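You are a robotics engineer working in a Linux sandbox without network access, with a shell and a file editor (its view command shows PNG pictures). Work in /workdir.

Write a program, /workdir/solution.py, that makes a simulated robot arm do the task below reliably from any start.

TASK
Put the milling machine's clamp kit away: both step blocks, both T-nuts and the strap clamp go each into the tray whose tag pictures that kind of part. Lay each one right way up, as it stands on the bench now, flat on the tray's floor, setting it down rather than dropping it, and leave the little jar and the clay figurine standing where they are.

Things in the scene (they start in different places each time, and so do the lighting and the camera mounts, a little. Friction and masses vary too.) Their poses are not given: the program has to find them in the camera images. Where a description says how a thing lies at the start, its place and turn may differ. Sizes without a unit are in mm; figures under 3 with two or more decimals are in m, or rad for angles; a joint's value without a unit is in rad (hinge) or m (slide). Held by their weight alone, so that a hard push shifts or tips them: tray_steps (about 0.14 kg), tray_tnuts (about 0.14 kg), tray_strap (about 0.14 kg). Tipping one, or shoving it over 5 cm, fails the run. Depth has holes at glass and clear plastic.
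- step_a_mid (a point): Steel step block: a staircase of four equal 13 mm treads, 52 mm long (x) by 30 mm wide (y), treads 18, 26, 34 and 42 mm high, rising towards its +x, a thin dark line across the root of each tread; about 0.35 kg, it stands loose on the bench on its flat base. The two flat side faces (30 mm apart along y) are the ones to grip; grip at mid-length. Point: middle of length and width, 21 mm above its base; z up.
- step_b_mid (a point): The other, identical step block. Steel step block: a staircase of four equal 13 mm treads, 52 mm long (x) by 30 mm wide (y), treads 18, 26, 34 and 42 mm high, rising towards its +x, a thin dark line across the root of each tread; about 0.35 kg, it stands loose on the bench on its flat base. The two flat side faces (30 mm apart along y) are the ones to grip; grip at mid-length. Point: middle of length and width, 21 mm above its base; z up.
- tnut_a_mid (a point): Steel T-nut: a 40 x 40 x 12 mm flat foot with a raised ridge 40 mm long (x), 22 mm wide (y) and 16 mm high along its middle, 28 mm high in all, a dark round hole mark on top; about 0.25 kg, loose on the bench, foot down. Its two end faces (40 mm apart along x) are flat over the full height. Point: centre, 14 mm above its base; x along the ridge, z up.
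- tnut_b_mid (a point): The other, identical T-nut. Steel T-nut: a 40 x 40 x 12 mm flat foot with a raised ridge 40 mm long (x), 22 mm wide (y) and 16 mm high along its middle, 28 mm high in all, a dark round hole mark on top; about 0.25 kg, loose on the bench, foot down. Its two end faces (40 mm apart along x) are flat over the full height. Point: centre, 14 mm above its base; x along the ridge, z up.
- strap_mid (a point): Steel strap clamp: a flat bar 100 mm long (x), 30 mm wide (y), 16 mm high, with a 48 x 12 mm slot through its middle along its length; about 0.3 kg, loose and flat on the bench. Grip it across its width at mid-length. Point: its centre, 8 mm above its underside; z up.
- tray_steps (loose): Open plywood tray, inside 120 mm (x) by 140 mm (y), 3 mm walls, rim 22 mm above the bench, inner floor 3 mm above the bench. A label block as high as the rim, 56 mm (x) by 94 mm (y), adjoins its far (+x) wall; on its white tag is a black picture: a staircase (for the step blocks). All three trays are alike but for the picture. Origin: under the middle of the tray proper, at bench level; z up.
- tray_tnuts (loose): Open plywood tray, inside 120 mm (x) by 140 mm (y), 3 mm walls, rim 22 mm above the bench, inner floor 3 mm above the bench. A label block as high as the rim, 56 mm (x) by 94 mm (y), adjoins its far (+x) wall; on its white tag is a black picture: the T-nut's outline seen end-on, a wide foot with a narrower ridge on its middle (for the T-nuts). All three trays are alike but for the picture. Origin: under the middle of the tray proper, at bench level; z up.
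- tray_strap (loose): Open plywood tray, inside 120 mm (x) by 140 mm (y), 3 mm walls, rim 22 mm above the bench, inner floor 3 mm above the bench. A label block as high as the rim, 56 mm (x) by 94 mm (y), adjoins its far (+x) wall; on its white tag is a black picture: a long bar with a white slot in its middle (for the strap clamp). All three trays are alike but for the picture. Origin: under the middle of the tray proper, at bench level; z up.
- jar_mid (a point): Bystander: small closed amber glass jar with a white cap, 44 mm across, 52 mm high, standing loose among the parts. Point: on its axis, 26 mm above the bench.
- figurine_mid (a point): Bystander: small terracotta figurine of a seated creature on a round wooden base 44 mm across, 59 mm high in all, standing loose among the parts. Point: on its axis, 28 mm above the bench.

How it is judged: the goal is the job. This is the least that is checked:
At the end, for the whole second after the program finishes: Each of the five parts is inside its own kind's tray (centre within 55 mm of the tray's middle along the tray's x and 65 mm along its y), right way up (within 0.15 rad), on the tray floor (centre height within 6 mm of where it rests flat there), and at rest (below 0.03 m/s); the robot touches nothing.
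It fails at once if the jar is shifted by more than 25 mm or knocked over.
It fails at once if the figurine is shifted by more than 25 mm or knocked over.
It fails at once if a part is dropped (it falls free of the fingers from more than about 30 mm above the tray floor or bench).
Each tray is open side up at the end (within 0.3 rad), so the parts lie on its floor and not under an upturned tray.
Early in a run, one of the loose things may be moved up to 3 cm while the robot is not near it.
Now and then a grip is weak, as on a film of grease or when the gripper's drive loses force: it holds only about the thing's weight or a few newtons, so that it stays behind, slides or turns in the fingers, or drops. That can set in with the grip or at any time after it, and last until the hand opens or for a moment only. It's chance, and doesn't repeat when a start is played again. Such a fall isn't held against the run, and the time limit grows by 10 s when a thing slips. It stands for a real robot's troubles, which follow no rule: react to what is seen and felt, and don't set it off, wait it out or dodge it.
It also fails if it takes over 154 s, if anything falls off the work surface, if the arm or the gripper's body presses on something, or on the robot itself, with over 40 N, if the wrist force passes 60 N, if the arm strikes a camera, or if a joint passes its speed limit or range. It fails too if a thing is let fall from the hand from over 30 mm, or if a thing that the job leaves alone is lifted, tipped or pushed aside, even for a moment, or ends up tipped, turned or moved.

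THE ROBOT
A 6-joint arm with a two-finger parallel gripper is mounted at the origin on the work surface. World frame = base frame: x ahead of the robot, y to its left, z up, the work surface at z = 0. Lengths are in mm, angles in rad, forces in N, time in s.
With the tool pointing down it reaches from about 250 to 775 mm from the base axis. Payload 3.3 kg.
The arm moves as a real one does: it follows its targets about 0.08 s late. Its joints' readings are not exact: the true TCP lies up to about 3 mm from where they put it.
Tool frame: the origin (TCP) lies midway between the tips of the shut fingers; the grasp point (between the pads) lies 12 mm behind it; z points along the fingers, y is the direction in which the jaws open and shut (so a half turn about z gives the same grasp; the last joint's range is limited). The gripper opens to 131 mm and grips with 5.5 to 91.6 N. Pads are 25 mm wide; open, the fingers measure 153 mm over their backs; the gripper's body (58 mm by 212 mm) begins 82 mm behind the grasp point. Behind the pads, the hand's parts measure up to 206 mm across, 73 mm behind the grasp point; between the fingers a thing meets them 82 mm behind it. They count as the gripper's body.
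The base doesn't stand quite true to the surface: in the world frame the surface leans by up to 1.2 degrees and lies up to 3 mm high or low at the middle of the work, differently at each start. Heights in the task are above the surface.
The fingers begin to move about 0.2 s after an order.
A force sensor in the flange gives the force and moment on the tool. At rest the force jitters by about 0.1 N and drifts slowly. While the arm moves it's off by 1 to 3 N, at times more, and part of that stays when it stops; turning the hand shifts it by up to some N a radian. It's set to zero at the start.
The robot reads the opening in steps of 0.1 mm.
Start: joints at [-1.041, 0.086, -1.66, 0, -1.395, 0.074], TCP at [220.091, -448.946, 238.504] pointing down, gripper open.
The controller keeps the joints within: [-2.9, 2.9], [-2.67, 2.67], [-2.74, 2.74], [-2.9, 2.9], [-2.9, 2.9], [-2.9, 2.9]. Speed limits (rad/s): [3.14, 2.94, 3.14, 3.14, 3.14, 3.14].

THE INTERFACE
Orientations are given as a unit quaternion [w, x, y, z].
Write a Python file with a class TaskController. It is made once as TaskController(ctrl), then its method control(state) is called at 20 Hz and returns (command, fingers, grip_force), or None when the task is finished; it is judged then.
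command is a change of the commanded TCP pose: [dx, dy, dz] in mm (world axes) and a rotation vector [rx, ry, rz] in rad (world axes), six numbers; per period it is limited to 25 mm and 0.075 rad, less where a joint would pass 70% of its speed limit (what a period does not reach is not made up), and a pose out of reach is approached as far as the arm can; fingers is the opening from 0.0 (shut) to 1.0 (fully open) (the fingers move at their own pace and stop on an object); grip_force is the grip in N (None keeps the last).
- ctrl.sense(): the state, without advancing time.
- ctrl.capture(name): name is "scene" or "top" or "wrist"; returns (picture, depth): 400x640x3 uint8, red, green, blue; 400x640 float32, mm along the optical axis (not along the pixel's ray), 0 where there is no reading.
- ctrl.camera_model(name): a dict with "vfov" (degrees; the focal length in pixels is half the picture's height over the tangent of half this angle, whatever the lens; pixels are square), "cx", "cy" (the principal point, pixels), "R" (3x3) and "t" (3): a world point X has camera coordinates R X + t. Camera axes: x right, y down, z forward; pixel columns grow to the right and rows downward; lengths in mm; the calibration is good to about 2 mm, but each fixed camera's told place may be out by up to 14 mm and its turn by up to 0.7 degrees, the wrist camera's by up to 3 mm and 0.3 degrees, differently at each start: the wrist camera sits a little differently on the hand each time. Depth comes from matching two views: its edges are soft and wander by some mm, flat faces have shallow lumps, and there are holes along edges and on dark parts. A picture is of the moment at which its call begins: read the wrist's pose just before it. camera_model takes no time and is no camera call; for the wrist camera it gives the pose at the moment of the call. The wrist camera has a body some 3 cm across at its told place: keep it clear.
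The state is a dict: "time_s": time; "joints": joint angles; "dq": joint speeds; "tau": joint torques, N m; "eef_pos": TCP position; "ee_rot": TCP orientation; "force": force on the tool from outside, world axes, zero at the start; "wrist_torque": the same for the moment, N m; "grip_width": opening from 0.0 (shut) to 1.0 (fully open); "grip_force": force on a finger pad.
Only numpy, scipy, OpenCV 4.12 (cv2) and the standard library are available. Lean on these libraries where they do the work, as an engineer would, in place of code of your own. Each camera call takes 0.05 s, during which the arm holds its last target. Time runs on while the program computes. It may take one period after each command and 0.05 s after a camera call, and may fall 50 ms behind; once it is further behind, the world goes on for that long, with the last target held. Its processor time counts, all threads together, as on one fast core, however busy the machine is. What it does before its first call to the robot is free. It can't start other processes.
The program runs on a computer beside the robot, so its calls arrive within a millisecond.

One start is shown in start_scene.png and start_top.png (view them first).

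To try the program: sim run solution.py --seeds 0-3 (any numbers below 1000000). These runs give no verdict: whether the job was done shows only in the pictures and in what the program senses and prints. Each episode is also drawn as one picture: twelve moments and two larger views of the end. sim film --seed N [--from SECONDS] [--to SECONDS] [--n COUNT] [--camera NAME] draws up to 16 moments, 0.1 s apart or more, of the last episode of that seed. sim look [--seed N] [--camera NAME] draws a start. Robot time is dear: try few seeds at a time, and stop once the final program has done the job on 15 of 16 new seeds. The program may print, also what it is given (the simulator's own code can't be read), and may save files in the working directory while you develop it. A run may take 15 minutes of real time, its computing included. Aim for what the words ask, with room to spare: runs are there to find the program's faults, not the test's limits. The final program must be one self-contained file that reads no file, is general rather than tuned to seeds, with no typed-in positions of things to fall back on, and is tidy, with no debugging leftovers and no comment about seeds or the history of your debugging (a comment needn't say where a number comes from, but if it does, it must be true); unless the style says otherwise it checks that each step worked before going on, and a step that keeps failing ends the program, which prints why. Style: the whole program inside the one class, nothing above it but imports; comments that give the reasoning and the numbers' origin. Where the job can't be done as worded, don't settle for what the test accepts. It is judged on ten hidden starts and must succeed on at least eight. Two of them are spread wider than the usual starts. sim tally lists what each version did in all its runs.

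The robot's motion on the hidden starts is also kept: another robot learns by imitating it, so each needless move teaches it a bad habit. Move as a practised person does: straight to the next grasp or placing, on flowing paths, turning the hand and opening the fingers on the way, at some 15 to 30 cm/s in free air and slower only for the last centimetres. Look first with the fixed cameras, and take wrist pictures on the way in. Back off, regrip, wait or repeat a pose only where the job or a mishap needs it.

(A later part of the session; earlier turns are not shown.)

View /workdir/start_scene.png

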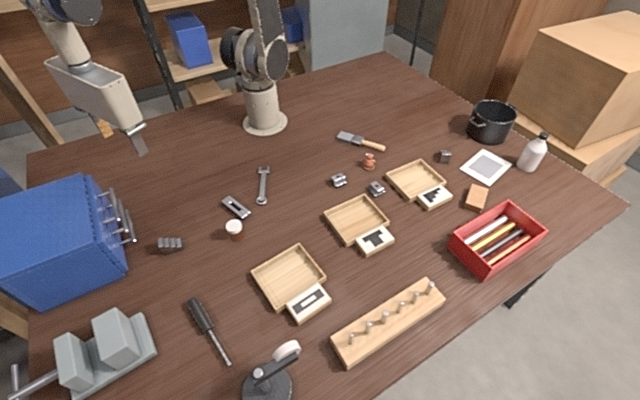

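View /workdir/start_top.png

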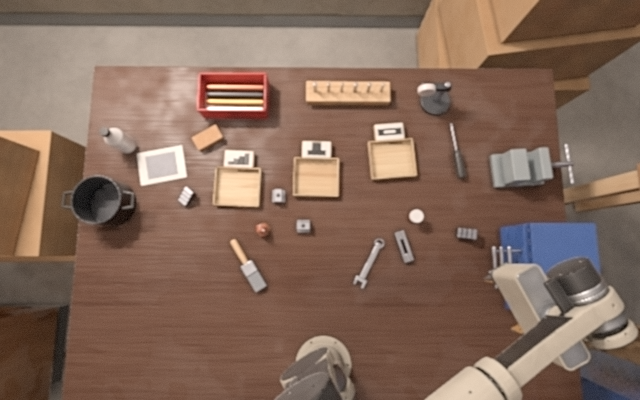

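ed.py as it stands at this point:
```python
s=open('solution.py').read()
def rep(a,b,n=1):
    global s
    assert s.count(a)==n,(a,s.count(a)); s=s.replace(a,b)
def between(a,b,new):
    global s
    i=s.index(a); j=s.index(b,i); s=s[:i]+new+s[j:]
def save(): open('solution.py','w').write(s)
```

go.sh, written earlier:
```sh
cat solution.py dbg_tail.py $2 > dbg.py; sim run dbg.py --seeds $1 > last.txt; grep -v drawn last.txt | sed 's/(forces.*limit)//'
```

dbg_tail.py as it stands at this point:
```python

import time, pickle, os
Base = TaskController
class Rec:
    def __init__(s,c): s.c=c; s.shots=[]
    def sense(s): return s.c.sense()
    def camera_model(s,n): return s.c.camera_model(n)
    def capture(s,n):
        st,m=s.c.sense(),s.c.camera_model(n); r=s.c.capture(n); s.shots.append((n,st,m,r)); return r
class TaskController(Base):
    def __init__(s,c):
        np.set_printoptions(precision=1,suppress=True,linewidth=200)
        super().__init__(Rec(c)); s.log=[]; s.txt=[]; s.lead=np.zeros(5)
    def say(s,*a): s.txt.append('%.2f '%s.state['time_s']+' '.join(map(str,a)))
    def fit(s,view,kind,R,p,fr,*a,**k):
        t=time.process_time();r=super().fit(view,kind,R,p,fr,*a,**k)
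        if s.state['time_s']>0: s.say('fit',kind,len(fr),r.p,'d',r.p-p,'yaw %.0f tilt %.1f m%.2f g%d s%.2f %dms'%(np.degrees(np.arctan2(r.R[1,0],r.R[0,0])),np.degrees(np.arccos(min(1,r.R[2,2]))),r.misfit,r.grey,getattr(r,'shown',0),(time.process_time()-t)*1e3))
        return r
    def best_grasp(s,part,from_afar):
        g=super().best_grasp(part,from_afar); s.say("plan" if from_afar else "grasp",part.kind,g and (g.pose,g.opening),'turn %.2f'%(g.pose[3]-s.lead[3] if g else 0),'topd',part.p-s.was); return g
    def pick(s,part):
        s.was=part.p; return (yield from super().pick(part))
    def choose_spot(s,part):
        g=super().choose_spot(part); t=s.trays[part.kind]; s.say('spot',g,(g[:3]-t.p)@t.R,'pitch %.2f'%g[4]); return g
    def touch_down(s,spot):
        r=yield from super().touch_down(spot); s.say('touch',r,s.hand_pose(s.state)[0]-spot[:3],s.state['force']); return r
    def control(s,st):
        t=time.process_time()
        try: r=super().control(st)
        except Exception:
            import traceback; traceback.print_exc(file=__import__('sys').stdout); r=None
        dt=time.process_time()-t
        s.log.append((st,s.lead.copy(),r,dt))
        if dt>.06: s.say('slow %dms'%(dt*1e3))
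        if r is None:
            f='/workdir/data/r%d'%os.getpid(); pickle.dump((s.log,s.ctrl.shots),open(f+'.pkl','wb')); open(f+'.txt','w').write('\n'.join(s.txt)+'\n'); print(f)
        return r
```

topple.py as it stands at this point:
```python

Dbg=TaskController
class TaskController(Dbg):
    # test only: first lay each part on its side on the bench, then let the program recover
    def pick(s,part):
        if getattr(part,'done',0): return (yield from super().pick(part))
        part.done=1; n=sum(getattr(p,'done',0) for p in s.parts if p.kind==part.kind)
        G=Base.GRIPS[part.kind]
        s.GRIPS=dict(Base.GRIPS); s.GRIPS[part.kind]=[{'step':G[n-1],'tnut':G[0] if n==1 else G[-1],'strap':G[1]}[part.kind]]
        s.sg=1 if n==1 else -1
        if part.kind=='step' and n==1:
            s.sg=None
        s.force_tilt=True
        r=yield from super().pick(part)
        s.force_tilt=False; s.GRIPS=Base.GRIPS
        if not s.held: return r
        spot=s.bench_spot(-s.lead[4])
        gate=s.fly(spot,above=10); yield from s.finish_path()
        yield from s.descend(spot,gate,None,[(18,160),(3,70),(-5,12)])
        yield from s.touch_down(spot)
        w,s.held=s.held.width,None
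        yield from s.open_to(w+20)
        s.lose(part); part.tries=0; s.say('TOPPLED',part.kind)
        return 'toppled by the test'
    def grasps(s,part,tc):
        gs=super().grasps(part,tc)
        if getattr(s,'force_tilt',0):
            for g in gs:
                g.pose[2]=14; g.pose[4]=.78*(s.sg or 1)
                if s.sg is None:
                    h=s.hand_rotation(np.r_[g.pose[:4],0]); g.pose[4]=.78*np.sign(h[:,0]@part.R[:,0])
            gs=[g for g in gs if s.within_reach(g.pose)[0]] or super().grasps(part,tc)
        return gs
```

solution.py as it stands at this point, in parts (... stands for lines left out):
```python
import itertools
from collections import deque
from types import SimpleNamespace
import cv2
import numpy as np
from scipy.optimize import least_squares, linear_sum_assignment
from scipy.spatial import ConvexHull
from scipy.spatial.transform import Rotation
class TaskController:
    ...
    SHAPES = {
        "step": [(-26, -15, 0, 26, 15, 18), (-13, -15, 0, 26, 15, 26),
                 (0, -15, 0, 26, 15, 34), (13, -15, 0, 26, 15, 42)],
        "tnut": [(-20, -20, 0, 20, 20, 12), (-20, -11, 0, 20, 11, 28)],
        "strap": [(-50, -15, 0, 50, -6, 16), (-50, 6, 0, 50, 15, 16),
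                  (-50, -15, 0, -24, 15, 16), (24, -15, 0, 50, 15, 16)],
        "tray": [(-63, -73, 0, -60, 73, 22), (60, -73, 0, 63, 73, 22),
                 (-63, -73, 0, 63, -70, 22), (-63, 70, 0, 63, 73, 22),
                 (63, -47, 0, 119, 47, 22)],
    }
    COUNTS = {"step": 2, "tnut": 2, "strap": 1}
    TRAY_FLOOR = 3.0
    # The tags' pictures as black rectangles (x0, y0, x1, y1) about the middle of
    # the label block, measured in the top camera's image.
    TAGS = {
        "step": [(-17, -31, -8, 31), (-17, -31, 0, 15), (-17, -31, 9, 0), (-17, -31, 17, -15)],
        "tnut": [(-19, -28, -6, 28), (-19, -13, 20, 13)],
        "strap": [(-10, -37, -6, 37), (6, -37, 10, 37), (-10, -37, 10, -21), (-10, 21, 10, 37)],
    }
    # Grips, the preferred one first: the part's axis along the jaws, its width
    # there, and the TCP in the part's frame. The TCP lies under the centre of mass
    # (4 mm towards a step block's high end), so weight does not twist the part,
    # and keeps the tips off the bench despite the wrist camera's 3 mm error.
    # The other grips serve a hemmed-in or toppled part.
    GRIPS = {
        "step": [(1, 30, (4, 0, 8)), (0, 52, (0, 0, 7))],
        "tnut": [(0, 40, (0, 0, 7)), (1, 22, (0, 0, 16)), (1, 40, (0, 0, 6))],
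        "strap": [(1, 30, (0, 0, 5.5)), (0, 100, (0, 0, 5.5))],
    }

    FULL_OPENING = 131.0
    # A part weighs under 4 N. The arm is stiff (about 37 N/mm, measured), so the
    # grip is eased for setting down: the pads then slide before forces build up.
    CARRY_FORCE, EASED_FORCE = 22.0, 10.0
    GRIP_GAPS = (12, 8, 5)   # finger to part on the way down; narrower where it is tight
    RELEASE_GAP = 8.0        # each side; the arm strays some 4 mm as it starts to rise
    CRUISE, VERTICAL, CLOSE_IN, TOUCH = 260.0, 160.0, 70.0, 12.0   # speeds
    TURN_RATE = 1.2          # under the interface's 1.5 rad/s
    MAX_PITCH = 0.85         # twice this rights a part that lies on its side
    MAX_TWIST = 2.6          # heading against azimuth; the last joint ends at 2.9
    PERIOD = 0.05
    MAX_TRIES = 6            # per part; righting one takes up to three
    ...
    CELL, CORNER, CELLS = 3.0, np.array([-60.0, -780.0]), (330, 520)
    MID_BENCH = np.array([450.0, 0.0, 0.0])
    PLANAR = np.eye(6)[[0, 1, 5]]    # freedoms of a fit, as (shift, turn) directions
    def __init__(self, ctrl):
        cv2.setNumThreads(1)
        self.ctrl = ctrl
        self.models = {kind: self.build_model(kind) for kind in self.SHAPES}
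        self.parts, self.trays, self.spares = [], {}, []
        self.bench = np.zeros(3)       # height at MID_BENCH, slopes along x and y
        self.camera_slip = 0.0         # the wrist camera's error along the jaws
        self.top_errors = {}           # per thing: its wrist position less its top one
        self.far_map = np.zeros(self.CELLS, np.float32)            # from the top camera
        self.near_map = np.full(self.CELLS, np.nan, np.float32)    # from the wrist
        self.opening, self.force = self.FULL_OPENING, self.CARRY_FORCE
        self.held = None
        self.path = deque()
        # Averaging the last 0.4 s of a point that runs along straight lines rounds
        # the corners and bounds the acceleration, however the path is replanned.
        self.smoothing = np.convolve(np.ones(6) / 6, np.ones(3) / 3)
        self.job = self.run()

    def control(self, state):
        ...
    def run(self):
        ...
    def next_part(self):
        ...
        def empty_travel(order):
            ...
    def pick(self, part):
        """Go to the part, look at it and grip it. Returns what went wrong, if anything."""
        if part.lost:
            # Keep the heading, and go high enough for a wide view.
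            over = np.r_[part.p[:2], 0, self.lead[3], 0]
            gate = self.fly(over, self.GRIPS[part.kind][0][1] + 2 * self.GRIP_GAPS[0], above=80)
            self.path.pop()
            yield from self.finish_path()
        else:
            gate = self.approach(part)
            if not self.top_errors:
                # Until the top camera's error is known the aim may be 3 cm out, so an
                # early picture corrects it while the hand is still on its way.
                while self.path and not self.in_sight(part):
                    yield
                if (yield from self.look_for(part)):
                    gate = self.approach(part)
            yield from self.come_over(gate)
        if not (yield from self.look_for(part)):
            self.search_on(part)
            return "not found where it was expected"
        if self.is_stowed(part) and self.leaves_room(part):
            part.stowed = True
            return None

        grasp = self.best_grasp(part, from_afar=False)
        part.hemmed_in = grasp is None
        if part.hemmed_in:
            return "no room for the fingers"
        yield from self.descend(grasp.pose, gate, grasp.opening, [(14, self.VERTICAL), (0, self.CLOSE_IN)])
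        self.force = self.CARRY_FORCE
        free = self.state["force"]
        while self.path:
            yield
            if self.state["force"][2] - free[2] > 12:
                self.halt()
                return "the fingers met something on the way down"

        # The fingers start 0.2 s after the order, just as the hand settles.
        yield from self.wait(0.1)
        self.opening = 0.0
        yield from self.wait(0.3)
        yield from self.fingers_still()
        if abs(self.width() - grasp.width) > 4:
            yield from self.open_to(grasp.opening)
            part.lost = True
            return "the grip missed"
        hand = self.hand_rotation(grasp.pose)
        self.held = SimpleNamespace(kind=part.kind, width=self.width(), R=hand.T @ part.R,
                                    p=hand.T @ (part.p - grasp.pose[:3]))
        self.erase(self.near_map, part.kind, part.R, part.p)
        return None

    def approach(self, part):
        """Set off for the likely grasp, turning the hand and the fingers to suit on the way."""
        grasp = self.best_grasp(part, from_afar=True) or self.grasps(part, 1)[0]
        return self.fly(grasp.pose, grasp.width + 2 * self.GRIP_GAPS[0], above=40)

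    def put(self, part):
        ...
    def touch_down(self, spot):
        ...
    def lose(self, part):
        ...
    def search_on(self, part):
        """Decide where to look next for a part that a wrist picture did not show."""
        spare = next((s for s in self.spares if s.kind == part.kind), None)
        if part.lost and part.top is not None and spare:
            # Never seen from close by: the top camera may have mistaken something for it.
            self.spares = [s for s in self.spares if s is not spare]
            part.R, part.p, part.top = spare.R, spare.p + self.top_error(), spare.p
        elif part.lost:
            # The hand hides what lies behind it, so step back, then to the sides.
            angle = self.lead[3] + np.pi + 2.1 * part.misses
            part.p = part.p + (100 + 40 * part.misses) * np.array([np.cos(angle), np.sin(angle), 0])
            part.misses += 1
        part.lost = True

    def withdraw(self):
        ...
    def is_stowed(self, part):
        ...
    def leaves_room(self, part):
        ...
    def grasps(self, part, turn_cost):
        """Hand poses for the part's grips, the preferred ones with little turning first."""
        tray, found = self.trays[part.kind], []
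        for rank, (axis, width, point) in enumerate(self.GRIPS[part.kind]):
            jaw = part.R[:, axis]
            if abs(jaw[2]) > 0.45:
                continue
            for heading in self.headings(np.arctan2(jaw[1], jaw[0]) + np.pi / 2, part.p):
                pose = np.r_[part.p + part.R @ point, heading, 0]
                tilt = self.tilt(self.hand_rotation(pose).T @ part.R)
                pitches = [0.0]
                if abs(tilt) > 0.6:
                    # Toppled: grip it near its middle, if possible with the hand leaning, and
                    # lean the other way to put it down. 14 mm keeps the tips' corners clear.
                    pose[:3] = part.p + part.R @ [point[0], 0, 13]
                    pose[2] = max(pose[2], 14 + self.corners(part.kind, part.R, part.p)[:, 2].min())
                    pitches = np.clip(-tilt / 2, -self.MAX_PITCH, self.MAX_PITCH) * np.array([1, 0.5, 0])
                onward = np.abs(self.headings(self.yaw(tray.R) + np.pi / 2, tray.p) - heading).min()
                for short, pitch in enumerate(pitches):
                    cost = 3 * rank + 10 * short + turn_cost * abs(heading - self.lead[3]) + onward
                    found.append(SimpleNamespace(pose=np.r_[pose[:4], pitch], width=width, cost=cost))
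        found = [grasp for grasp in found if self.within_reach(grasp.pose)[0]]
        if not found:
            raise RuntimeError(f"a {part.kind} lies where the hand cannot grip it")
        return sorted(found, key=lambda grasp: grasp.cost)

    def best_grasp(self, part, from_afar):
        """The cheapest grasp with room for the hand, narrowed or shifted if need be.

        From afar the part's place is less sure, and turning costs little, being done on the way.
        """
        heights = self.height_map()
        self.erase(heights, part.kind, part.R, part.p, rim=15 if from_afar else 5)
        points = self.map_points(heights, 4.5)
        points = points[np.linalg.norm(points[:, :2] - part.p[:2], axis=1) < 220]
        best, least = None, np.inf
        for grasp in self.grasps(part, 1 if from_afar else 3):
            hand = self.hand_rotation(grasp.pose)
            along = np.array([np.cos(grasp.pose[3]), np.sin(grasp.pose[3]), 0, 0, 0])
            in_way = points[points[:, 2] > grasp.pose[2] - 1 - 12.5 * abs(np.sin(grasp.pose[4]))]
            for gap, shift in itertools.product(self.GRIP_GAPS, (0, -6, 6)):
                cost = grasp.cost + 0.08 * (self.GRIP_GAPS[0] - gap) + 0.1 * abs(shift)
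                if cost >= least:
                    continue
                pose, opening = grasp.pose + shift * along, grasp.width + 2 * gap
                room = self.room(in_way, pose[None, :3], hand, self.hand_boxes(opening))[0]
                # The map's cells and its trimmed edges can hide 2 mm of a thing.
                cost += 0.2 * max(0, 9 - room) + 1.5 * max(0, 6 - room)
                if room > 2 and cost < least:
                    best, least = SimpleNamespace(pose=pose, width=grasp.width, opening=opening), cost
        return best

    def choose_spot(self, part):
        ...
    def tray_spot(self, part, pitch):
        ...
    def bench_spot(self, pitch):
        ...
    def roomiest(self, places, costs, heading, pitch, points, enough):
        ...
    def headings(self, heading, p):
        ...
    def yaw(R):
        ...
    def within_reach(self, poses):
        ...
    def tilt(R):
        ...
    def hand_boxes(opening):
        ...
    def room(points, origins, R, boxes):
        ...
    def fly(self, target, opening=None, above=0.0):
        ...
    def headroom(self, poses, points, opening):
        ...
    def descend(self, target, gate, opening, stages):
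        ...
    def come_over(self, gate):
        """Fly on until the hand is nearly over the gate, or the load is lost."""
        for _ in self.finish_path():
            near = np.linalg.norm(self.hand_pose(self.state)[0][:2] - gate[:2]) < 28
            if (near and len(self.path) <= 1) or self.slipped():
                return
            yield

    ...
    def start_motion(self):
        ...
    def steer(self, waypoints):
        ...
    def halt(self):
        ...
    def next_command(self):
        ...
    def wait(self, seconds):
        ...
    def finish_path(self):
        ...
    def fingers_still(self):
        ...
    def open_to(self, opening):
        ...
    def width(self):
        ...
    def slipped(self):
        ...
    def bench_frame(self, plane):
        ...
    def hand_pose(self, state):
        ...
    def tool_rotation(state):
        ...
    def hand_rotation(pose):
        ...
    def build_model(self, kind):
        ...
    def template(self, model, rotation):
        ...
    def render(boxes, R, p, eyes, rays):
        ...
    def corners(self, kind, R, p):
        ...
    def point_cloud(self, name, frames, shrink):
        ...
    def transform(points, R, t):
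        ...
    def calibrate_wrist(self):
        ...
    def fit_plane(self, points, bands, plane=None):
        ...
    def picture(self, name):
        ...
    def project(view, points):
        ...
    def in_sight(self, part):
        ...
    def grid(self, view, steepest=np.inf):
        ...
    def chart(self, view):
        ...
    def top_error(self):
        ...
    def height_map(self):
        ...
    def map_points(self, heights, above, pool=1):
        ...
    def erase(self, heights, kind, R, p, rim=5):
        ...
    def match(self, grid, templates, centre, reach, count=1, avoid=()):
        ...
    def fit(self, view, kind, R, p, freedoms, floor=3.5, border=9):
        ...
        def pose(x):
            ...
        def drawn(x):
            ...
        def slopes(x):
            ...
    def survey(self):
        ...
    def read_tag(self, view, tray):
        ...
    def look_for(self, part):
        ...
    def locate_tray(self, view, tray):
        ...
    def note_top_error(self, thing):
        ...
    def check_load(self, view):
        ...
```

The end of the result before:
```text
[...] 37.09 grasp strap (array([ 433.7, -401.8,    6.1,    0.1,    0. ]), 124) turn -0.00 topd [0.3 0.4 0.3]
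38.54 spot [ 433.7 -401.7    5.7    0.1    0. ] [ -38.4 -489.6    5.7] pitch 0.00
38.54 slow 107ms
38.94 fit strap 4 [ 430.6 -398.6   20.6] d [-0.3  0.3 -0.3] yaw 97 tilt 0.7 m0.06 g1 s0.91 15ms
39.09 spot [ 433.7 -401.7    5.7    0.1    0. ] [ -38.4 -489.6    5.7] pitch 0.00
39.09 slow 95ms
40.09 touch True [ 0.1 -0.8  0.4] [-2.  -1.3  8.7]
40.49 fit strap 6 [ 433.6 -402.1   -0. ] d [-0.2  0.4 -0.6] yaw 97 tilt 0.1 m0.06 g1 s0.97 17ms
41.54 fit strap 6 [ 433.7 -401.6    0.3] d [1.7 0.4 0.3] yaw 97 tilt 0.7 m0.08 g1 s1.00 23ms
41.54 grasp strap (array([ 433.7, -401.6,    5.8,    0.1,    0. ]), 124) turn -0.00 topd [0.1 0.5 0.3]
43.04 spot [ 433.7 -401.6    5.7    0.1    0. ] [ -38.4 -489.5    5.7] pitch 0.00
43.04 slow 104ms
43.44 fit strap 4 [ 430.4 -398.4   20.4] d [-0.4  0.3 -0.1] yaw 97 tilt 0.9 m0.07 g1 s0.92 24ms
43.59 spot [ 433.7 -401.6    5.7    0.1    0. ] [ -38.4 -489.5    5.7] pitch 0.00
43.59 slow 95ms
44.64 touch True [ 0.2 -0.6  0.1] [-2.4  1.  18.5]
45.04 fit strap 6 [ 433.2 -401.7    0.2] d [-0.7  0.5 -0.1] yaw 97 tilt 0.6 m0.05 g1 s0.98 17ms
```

```bash
cd /workdir; python3 - <<'E'
from ed import *
between("    # Grips, the preferred","    FULL_OPENING",'''    # Grips: the part's axis along the jaws, its width there, the TCP in the part's
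    # frame, and a penalty. The TCP lies under the centre of mass (4 mm towards a step
    # block's high end), so weight does not twist the part, and keeps the tips off the
    # bench despite the wrist camera's 3 mm error. The first grip is the usual one; the
    # others serve a hemmed-in or toppled part. The strap held by its ends fits no tray.
    GRIPS = {
        "step": [(1, 30, (4, 0, 8), 0), (0, 52, (0, 0, 7), 3)],
        "tnut": [(0, 40, (0, 0, 7), 0), (1, 22, (0, 0, 16), 3), (1, 40, (0, 0, 6), 4)],
        "strap": [(1, 30, (0, 0, 5.5), 0), (0, 100, (0, 0, 5.5), 20)],
    }

''')
rep("for rank, (axis, width, point) in enumerate(self.GRIPS[part.kind]):","for axis, width, point, penalty in self.GRIPS[part.kind]:")
rep("cost = 3 * rank + 10 * short + turn_cost * abs(heading - self.lead[3]) + onward","cost = penalty + 10 * (short + abs(jaw[2])) + turn_cost * abs(heading - self.lead[3]) + onward")
rep("""            near = np.linalg.norm(self.hand_pose(self.state)[0][:2] - gate[:2]) < 28
""","""            off = self.hand_pose(self.state)[0] - gate[:3]
            near = np.hypot(off[0], off[1]) < 28 and off[2] > -5
""")
rep("    def best_grasp(self, part, from_afar):","    def best_grasp(self, part, from_afar, turn_cost):")
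rep("From afar the part's place is less sure, and turning costs little, being done on the way.","From afar the part's place is less sure, so more of its surroundings count as its own.")
rep("self.grasps(part, 1 if from_afar else 3)","self.grasps(part, turn_cost)")
rep("self.best_grasp(part, from_afar=True) or self.grasps(part, 1)[0]","self.best_grasp(part, from_afar=True, turn_cost=1) or self.grasps(part, turn_cost=1)[0]")
rep("        grasp = self.best_grasp(part, from_afar=False)\n","        # A hand that has lined up on its way here keeps that grasp unless it proves cramped.\n        grasp = self.best_grasp(part, from_afar=False, turn_cost=3 if lined_up else 1)\n")
rep("        if part.lost:\n            # Keep the heading","        lined_up = not part.lost\n        if part.lost:\n            # Keep the heading")
save()
E
sed -i 's/def best_grasp(s,part,from_afar):/def best_grasp(s,part,from_afar,turn_cost):/; s/super().best_grasp(part,from_afar)/super().best_grasp(part,from_afar,turn_cost)/' dbg_tail.py rp.py
sed -i 's/def grasps(s,part,tc)/def grasps(s,part,turn_cost)/; s/grasps(part,tc)/grasps(part,turn_cost)/' topple.py
sh go.sh 5-6 topple.py; for f in $(grep -o '/workdir/data/r[0-9]*' last.txt); do echo $f; grep -E "grasp|touch|TOP|spot" $f.txt; done
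```

```text
seed 5: stopped at 130.02 s: the force at the wrist passed 60 N (130.02 s, 0.33 s of it while the program computed)
  peaks : {'wrist_N': 60.15, 'joint_speed': 0.65}
  printed:
    9.3 s, strap: toppled by the test
    20.3 s, strap: not yet flat in its tray
    29.9 s, tnut: not found where it was expected
    44.3 s, step: toppled by the test
    54.1 s, step: not yet flat in its tray
    64.5 s, step: not yet flat in its tray
    80.5 s, step: toppled by the test
    91.3 s, step: not yet flat in its tray
    105.8 s, tnut: toppled by the test
    110.9 s, tnut: the grip missed
    115.8 s, tnut: the grip missed
    120.8 s, tnut: the grip missed
    125.7 s, tnut: the grip missed
seed 6: ran (68.08 s, 0.42 s of it while the program computed)
  peaks : {'wrist_N': 26.69, 'joint_speed': 0.69}
  printed:
    1.7 s, strap: no room for the fingers
    3.0 s, tnut: no room for the fingers
    11.4 s, step: toppled by the test
    21.9 s, step: not yet flat in its tray
    32.5 s, step: toppled by the test
    43.0 s, step: not yet flat in its tray
    48.2 s, tnut: the grip missed
    All five parts were seen lying flat in their trays.
    /workdir/data/r18119
2 run
/workdir/data/r18119
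1.70 grasp strap None turn 0.00 topd [-0.7  5.9  0. ]
2.95 grasp tnut None turn 0.00 topd [-1.8 -2.   0. ]
4.50 grasp step (array([ 461.9, -197.3,   14. ,   -0.8,   -0.8]), 54) turn 0.02 topd [ 1.2 -2.8  0. ]
11.05 touch True [-1.3  1.  -2.6] [-4.4 -0.8 15.3]
11.40 TOPPLED step
13.70 grasp step (array([ 532.6, -169.9,   22. ,   -0.8,    0.8]), 54) turn 0.05 topd [16.4 -8.6 26.1]
16.77 spot [596.2  80.   16.   -1.6  -0.8] [  0.1 -30.   16. ] pitch -0.79
20.07 spot [583.1  71.6  12.9  -1.6  -0.7] [  1.2 -25.2  12.9] pitch -0.68
21.43 touch True [-2.5  1.   2.8] [-0.  -1.7  4.5]
25.68 grasp step (array([470.7,  78.3,  14. ,   0.5,  -0.8]), 62) turn -0.12 topd [ 4.6 -0.   0. ]
32.17 touch True [-1.3  0.  -3.6] [-4.1 -3.2 -0.9]
32.52 TOPPLED step
34.88 grasp step (array([345.1,  54.9,  15.1,   1.3,   0.8]), 76) turn -0.02 topd [-0.8 12.2 15. ]
37.48 spot [584.2 131.9  16.    1.5  -0.8] [-0. 34. 16.] pitch -0.78
40.73 spot [583.4 131.9  15.    1.5  -0.7] [ 0.9 33.9 15. ] pitch -0.65
42.52 touch True [1.2 0.3 1.5] [-3.7 -3.6  1.4]
46.27 grasp tnut (array([480.6, -63.2,  14. ,   1.7,  -0.8]), 64) turn -0.14 topd [-2.6  1.4  0. ]
50.27 grasp tnut (array([497.2, -57.1,  16. ,   1.5,   0. ]), 46) turn -0.23 topd [16.7  6.4  0. ]
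51.67 spot [ 586.3 -265.7   19.4    1.5    0. ] [-0.  33.8 19.4] pitch 0.00
53.17 spot [ 582.9 -266.3   19.4    1.5    0. ] [-0.  33.9 19.4] pitch 0.00
54.12 touch True [1.2 0.4 1.3] [-4.4 -2.3 10.4]
56.02 grasp tnut (array([ 431.9, -481.1,   16. ,    1. ,    0. ]), 46) turn -0.00 topd [-0.9 -0.6  0. ]
57.02 spot [ 581.5 -334.1   19.     1.5    0. ] [ -0. -34.  19.] pitch 0.00
58.42 spot [ 580.2 -334.1   19.     1.5    0. ] [  0. -34.  19.] pitch 0.00
59.38 touch True [1.2 0.5 1.6] [-4.7 -2.6  5.1]
61.38 grasp strap (array([ 298.2, -300.4,    5.5,    1.2,    0. ]), 54) turn -0.01 topd [-1.5 -0.7  0. ]
62.42 spot [638.5 -81.4   8.5   1.7   0. ] [0.  0.  8.5] pitch 0.00
64.58 spot [639.4 -80.3   8.5   1.7   0. ] [0.  0.  8.5] pitch 0.00
65.47 touch True [1.2 0.5 1.8] [-5.3 -4.6  9.8]
```

```bash
cd /workdir; sim film --seed 5 --from 103 --to 111 --n 12 --camera wrist; sim film --seed 5 --from 28 --to 32 --n 8 --camera wrist
```

```text
picture: /workdir/pics/part_0_5.png
picture: /workdir/pics/part_1_5.png
```

View /workdir/pics/part_0_5.png

View /workdir/pics/part_1_5.png

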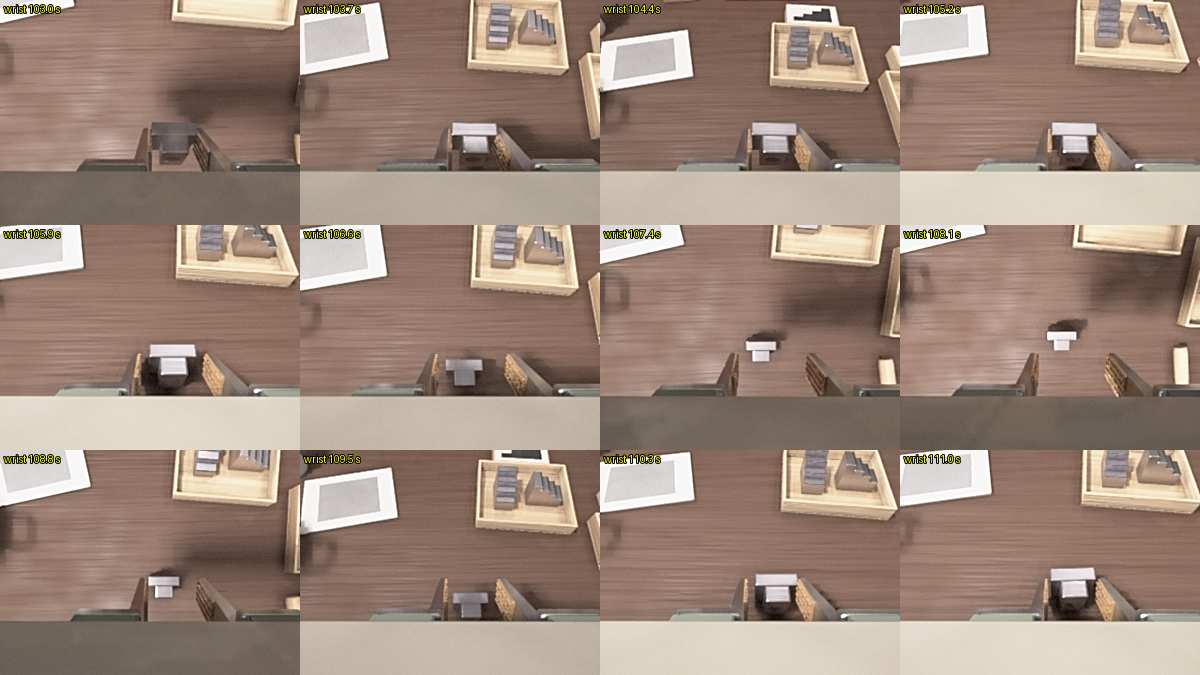

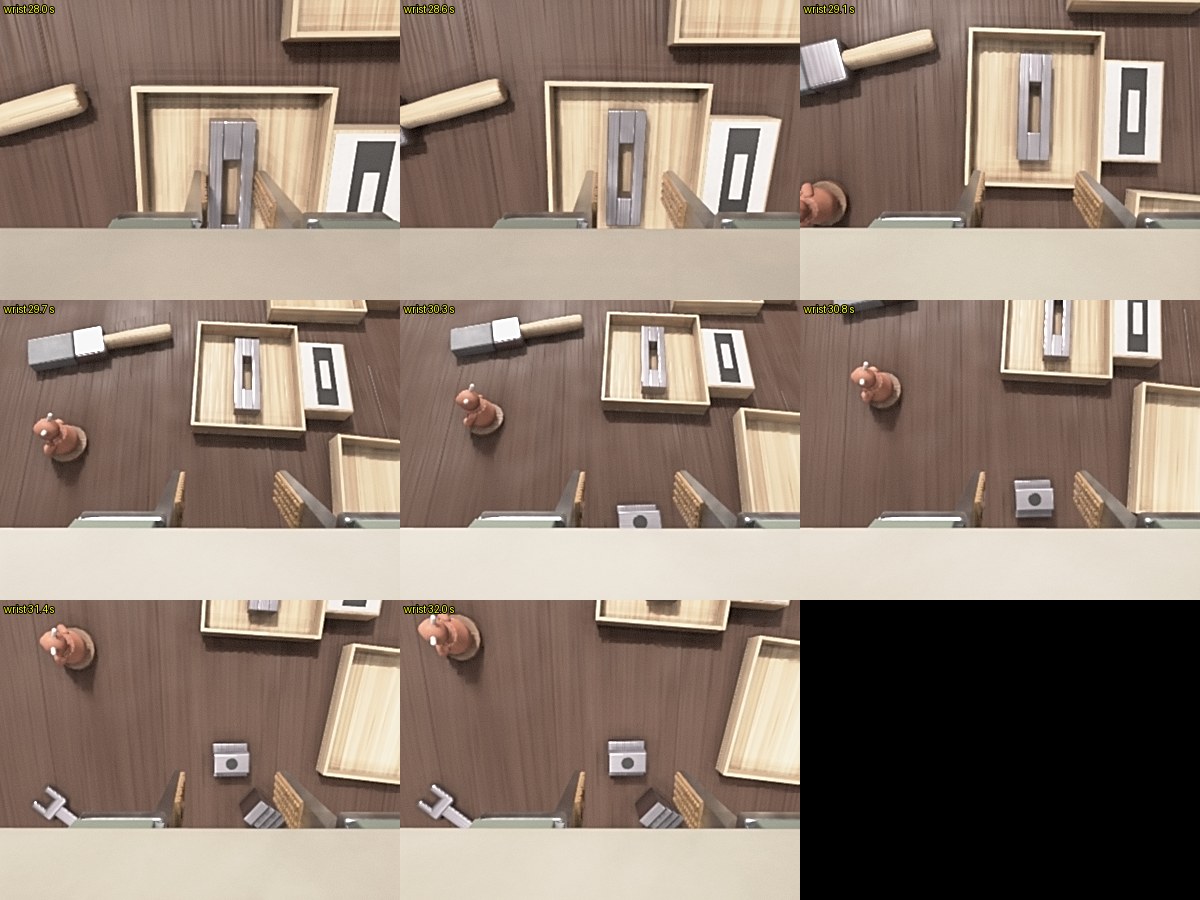

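```bash
cd /workdir; python3 - <<'E'
from ed import *
rep("""            if abs(jaw[2]) > 0.45:
                continue
""","""            # The T-nut's ridge can be gripped only from above, where its foot is out of the way.
            if abs(jaw[2]) > 0.45 or (width == 22 and part.R[2, 2] < 0.98):
                continue
""")
rep("""        if part.hemmed_in:
            return""","""        if part.hemmed_in:
            part.lost = True
            return""")
save()
E
sed -n '/^1[2-9]\./p;/^2[0-3]\./p;/^4[0-5]\./p' data/r18119.txt | cut -c1-150; python3 pl.py data/r18119.pkl 10 46
```

View /workdir/pics/b.png

```text
13.70 fit step 6 [ 528.4 -164.1    2.9] d [ 3.4 -2.1  2.9] yaw -42 tilt 14.8 m0.24 g1 s0.99 24ms
13.70 fit step 6 [ 511.8 -152.2   19.2] d [-0.1 -0.7 -6.8] yaw -67 tilt 98.7 m0.42 g1 s0.99 28ms
13.70 fit step 6 [ 516.1 -156.9   26.1] d [-3.5  4.  -2.8] yaw -47 tilt 136.4 m0.47 g1 s1.00 27ms
13.70 fit step 6 [ 388.3 -139.7  -16.3] d [ -5.   -0.2 -31.3] yaw 86 tilt 90.7 minf g0 s0.00 16ms
13.70 fit step 6 [ 517.2 -159.3   26.1] d [ -7.8   5.7 -15.9] yaw -39 tilt 146.4 m0.58 g1 s1.00 28ms
13.70 fit step 6 [ 386.7 -112.5    0.4] d [ -6.6   6.1 -14.6] yaw -83 tilt 110.3 m0.58 g1 s0.24 27ms
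13.70 fit step 6 [ 541.9 -178.9   26.1] d [0.8 2.6 0.1] yaw 23 tilt 90.5 m0.06 g1 s0.99 27ms
13.70 fit tray 3 [640.6 -79.5   0. ] d [1.2 1.5 0. ] yaw 5 tilt 0.0 m0.10 g1 s1.00 27ms
13.70 fit tray 3 [ 549.7 -274.2    0. ] d [10.7 -1.2  0. ] yaw -0 tilt 0.0 m0.95 g1 s0.47 52ms
13.70 grasp step (array([ 532.6, -169.9,   22. ,   -0.8,    0.8]), 54) turn 0.05 topd [16.4 -8.6 26.1]
13.70 slow 407ms
16.77 spot [596.2  80.   16.   -1.6  -0.8] [  0.1 -30.   16. ] pitch -0.79
19.93 fit step 4 [589.5  50.6 105.9] d [-1.1 -3.4  2.8] yaw 89 tilt 0.9 m0.12 g1 s0.70 11ms
20.02 fit tray 3 [583.   96.9   0. ] d [-2.4  0.9  0. ] yaw -3 tilt 0.0 m0.14 g1 s0.92 12ms
20.07 spot [583.1  71.6  12.9  -1.6  -0.7] [  1.2 -25.2  12.9] pitch -0.68
21.43 touch True [-2.5  1.   2.8] [-0.  -1.7  4.5]
21.82 fit step 6 [577.1  61.1   2.3] d [-1.8 -2.9 -3.5] yaw 84 tilt 12.0 m0.39 g1 s0.73 8ms
23.73 fit step 6 [579.6  68.4   3.2] d [ 0.6 -0.6  3.2] yaw 90 tilt 2.5 m0.09 g1 s1.00 16ms
23.73 fit tray 3 [582.6  98.    0. ] d [ 0.2 -1.   0. ] yaw -3 tilt 0.0 m0.12 g1 s0.93 20ms
23.73 plan step (array([466.4,  77.7,  14. ,   0.6,  -0.8]), 68) turn 2.21 topd [0. 0. 0.]
23.73 slow 90ms
40.58 fit step 4 [566.8 125.4 114.6] d [ 0.1  0.4 -0.8] yaw -5 tilt 6.5 m0.35 g1 s0.90 15ms
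40.58 fit step 4 [565.7 123.6 116.2] d [-0.6  3.4  7.2] yaw -5 tilt 0.7 m0.16 g1 s0.89 19ms
40.58 fit step 4 [564.9 113.2 116.8] d [-0.8  0.5  6.5] yaw -5 tilt 27.7 m0.20 g1 s0.86 20ms
40.58 fit step 4 [565.6 133.8 113.7] d [-1.2  6.6  1.5] yaw -5 tilt 41.9 m0.51 g1 s0.90 19ms
40.58 fit step 4 [562.4 111.2 115. ] d [-3.   4.  -0.8] yaw -5 tilt 46.3 m0.40 g1 s0.86 19ms
40.58 fit step 4 [568.9 135.2 127.6] d [1.8 4.  9. ] yaw -4 tilt 80.7 m0.26 g1 s0.88 24ms
40.58 slow 148ms
40.67 fit tray 3 [581.4  98.    0. ] d [ 0.4 -1.   0. ] yaw -2 tilt 0.0 m0.22 g1 s1.00 35ms
40.67 slow 61ms
40.73 spot [583.4 131.9  15.    1.5  -0.7] [ 0.9 33.9 15. ] pitch -0.65
40.73 slow 63ms
42.52 touch True [1.2 0.3 1.5] [-3.7 -3.6  1.4]
42.92 fit step 6 [583.7 132.2   4.5] d [-0.  0.  0.] yaw -3 tilt 0.3 m0.42 g1 s0.87 15ms
44.77 fit step 6 [583.7 132.    3.4] d [-1.3 -0.   3.4] yaw -2 tilt 2.6 m0.06 g1 s1.00 32ms
44.77 fit tray 3 [580.8  97.8   0. ] d [-0.2  1.8  0. ] yaw -1 tilt 0.0 m0.19 g1 s0.74 15ms
44.77 plan tnut (array([483.1, -64.6,  14. ,   1.8,  -0.8]), 64) turn 0.31 topd [0. 0. 0.]
44.77 slow 96ms
```

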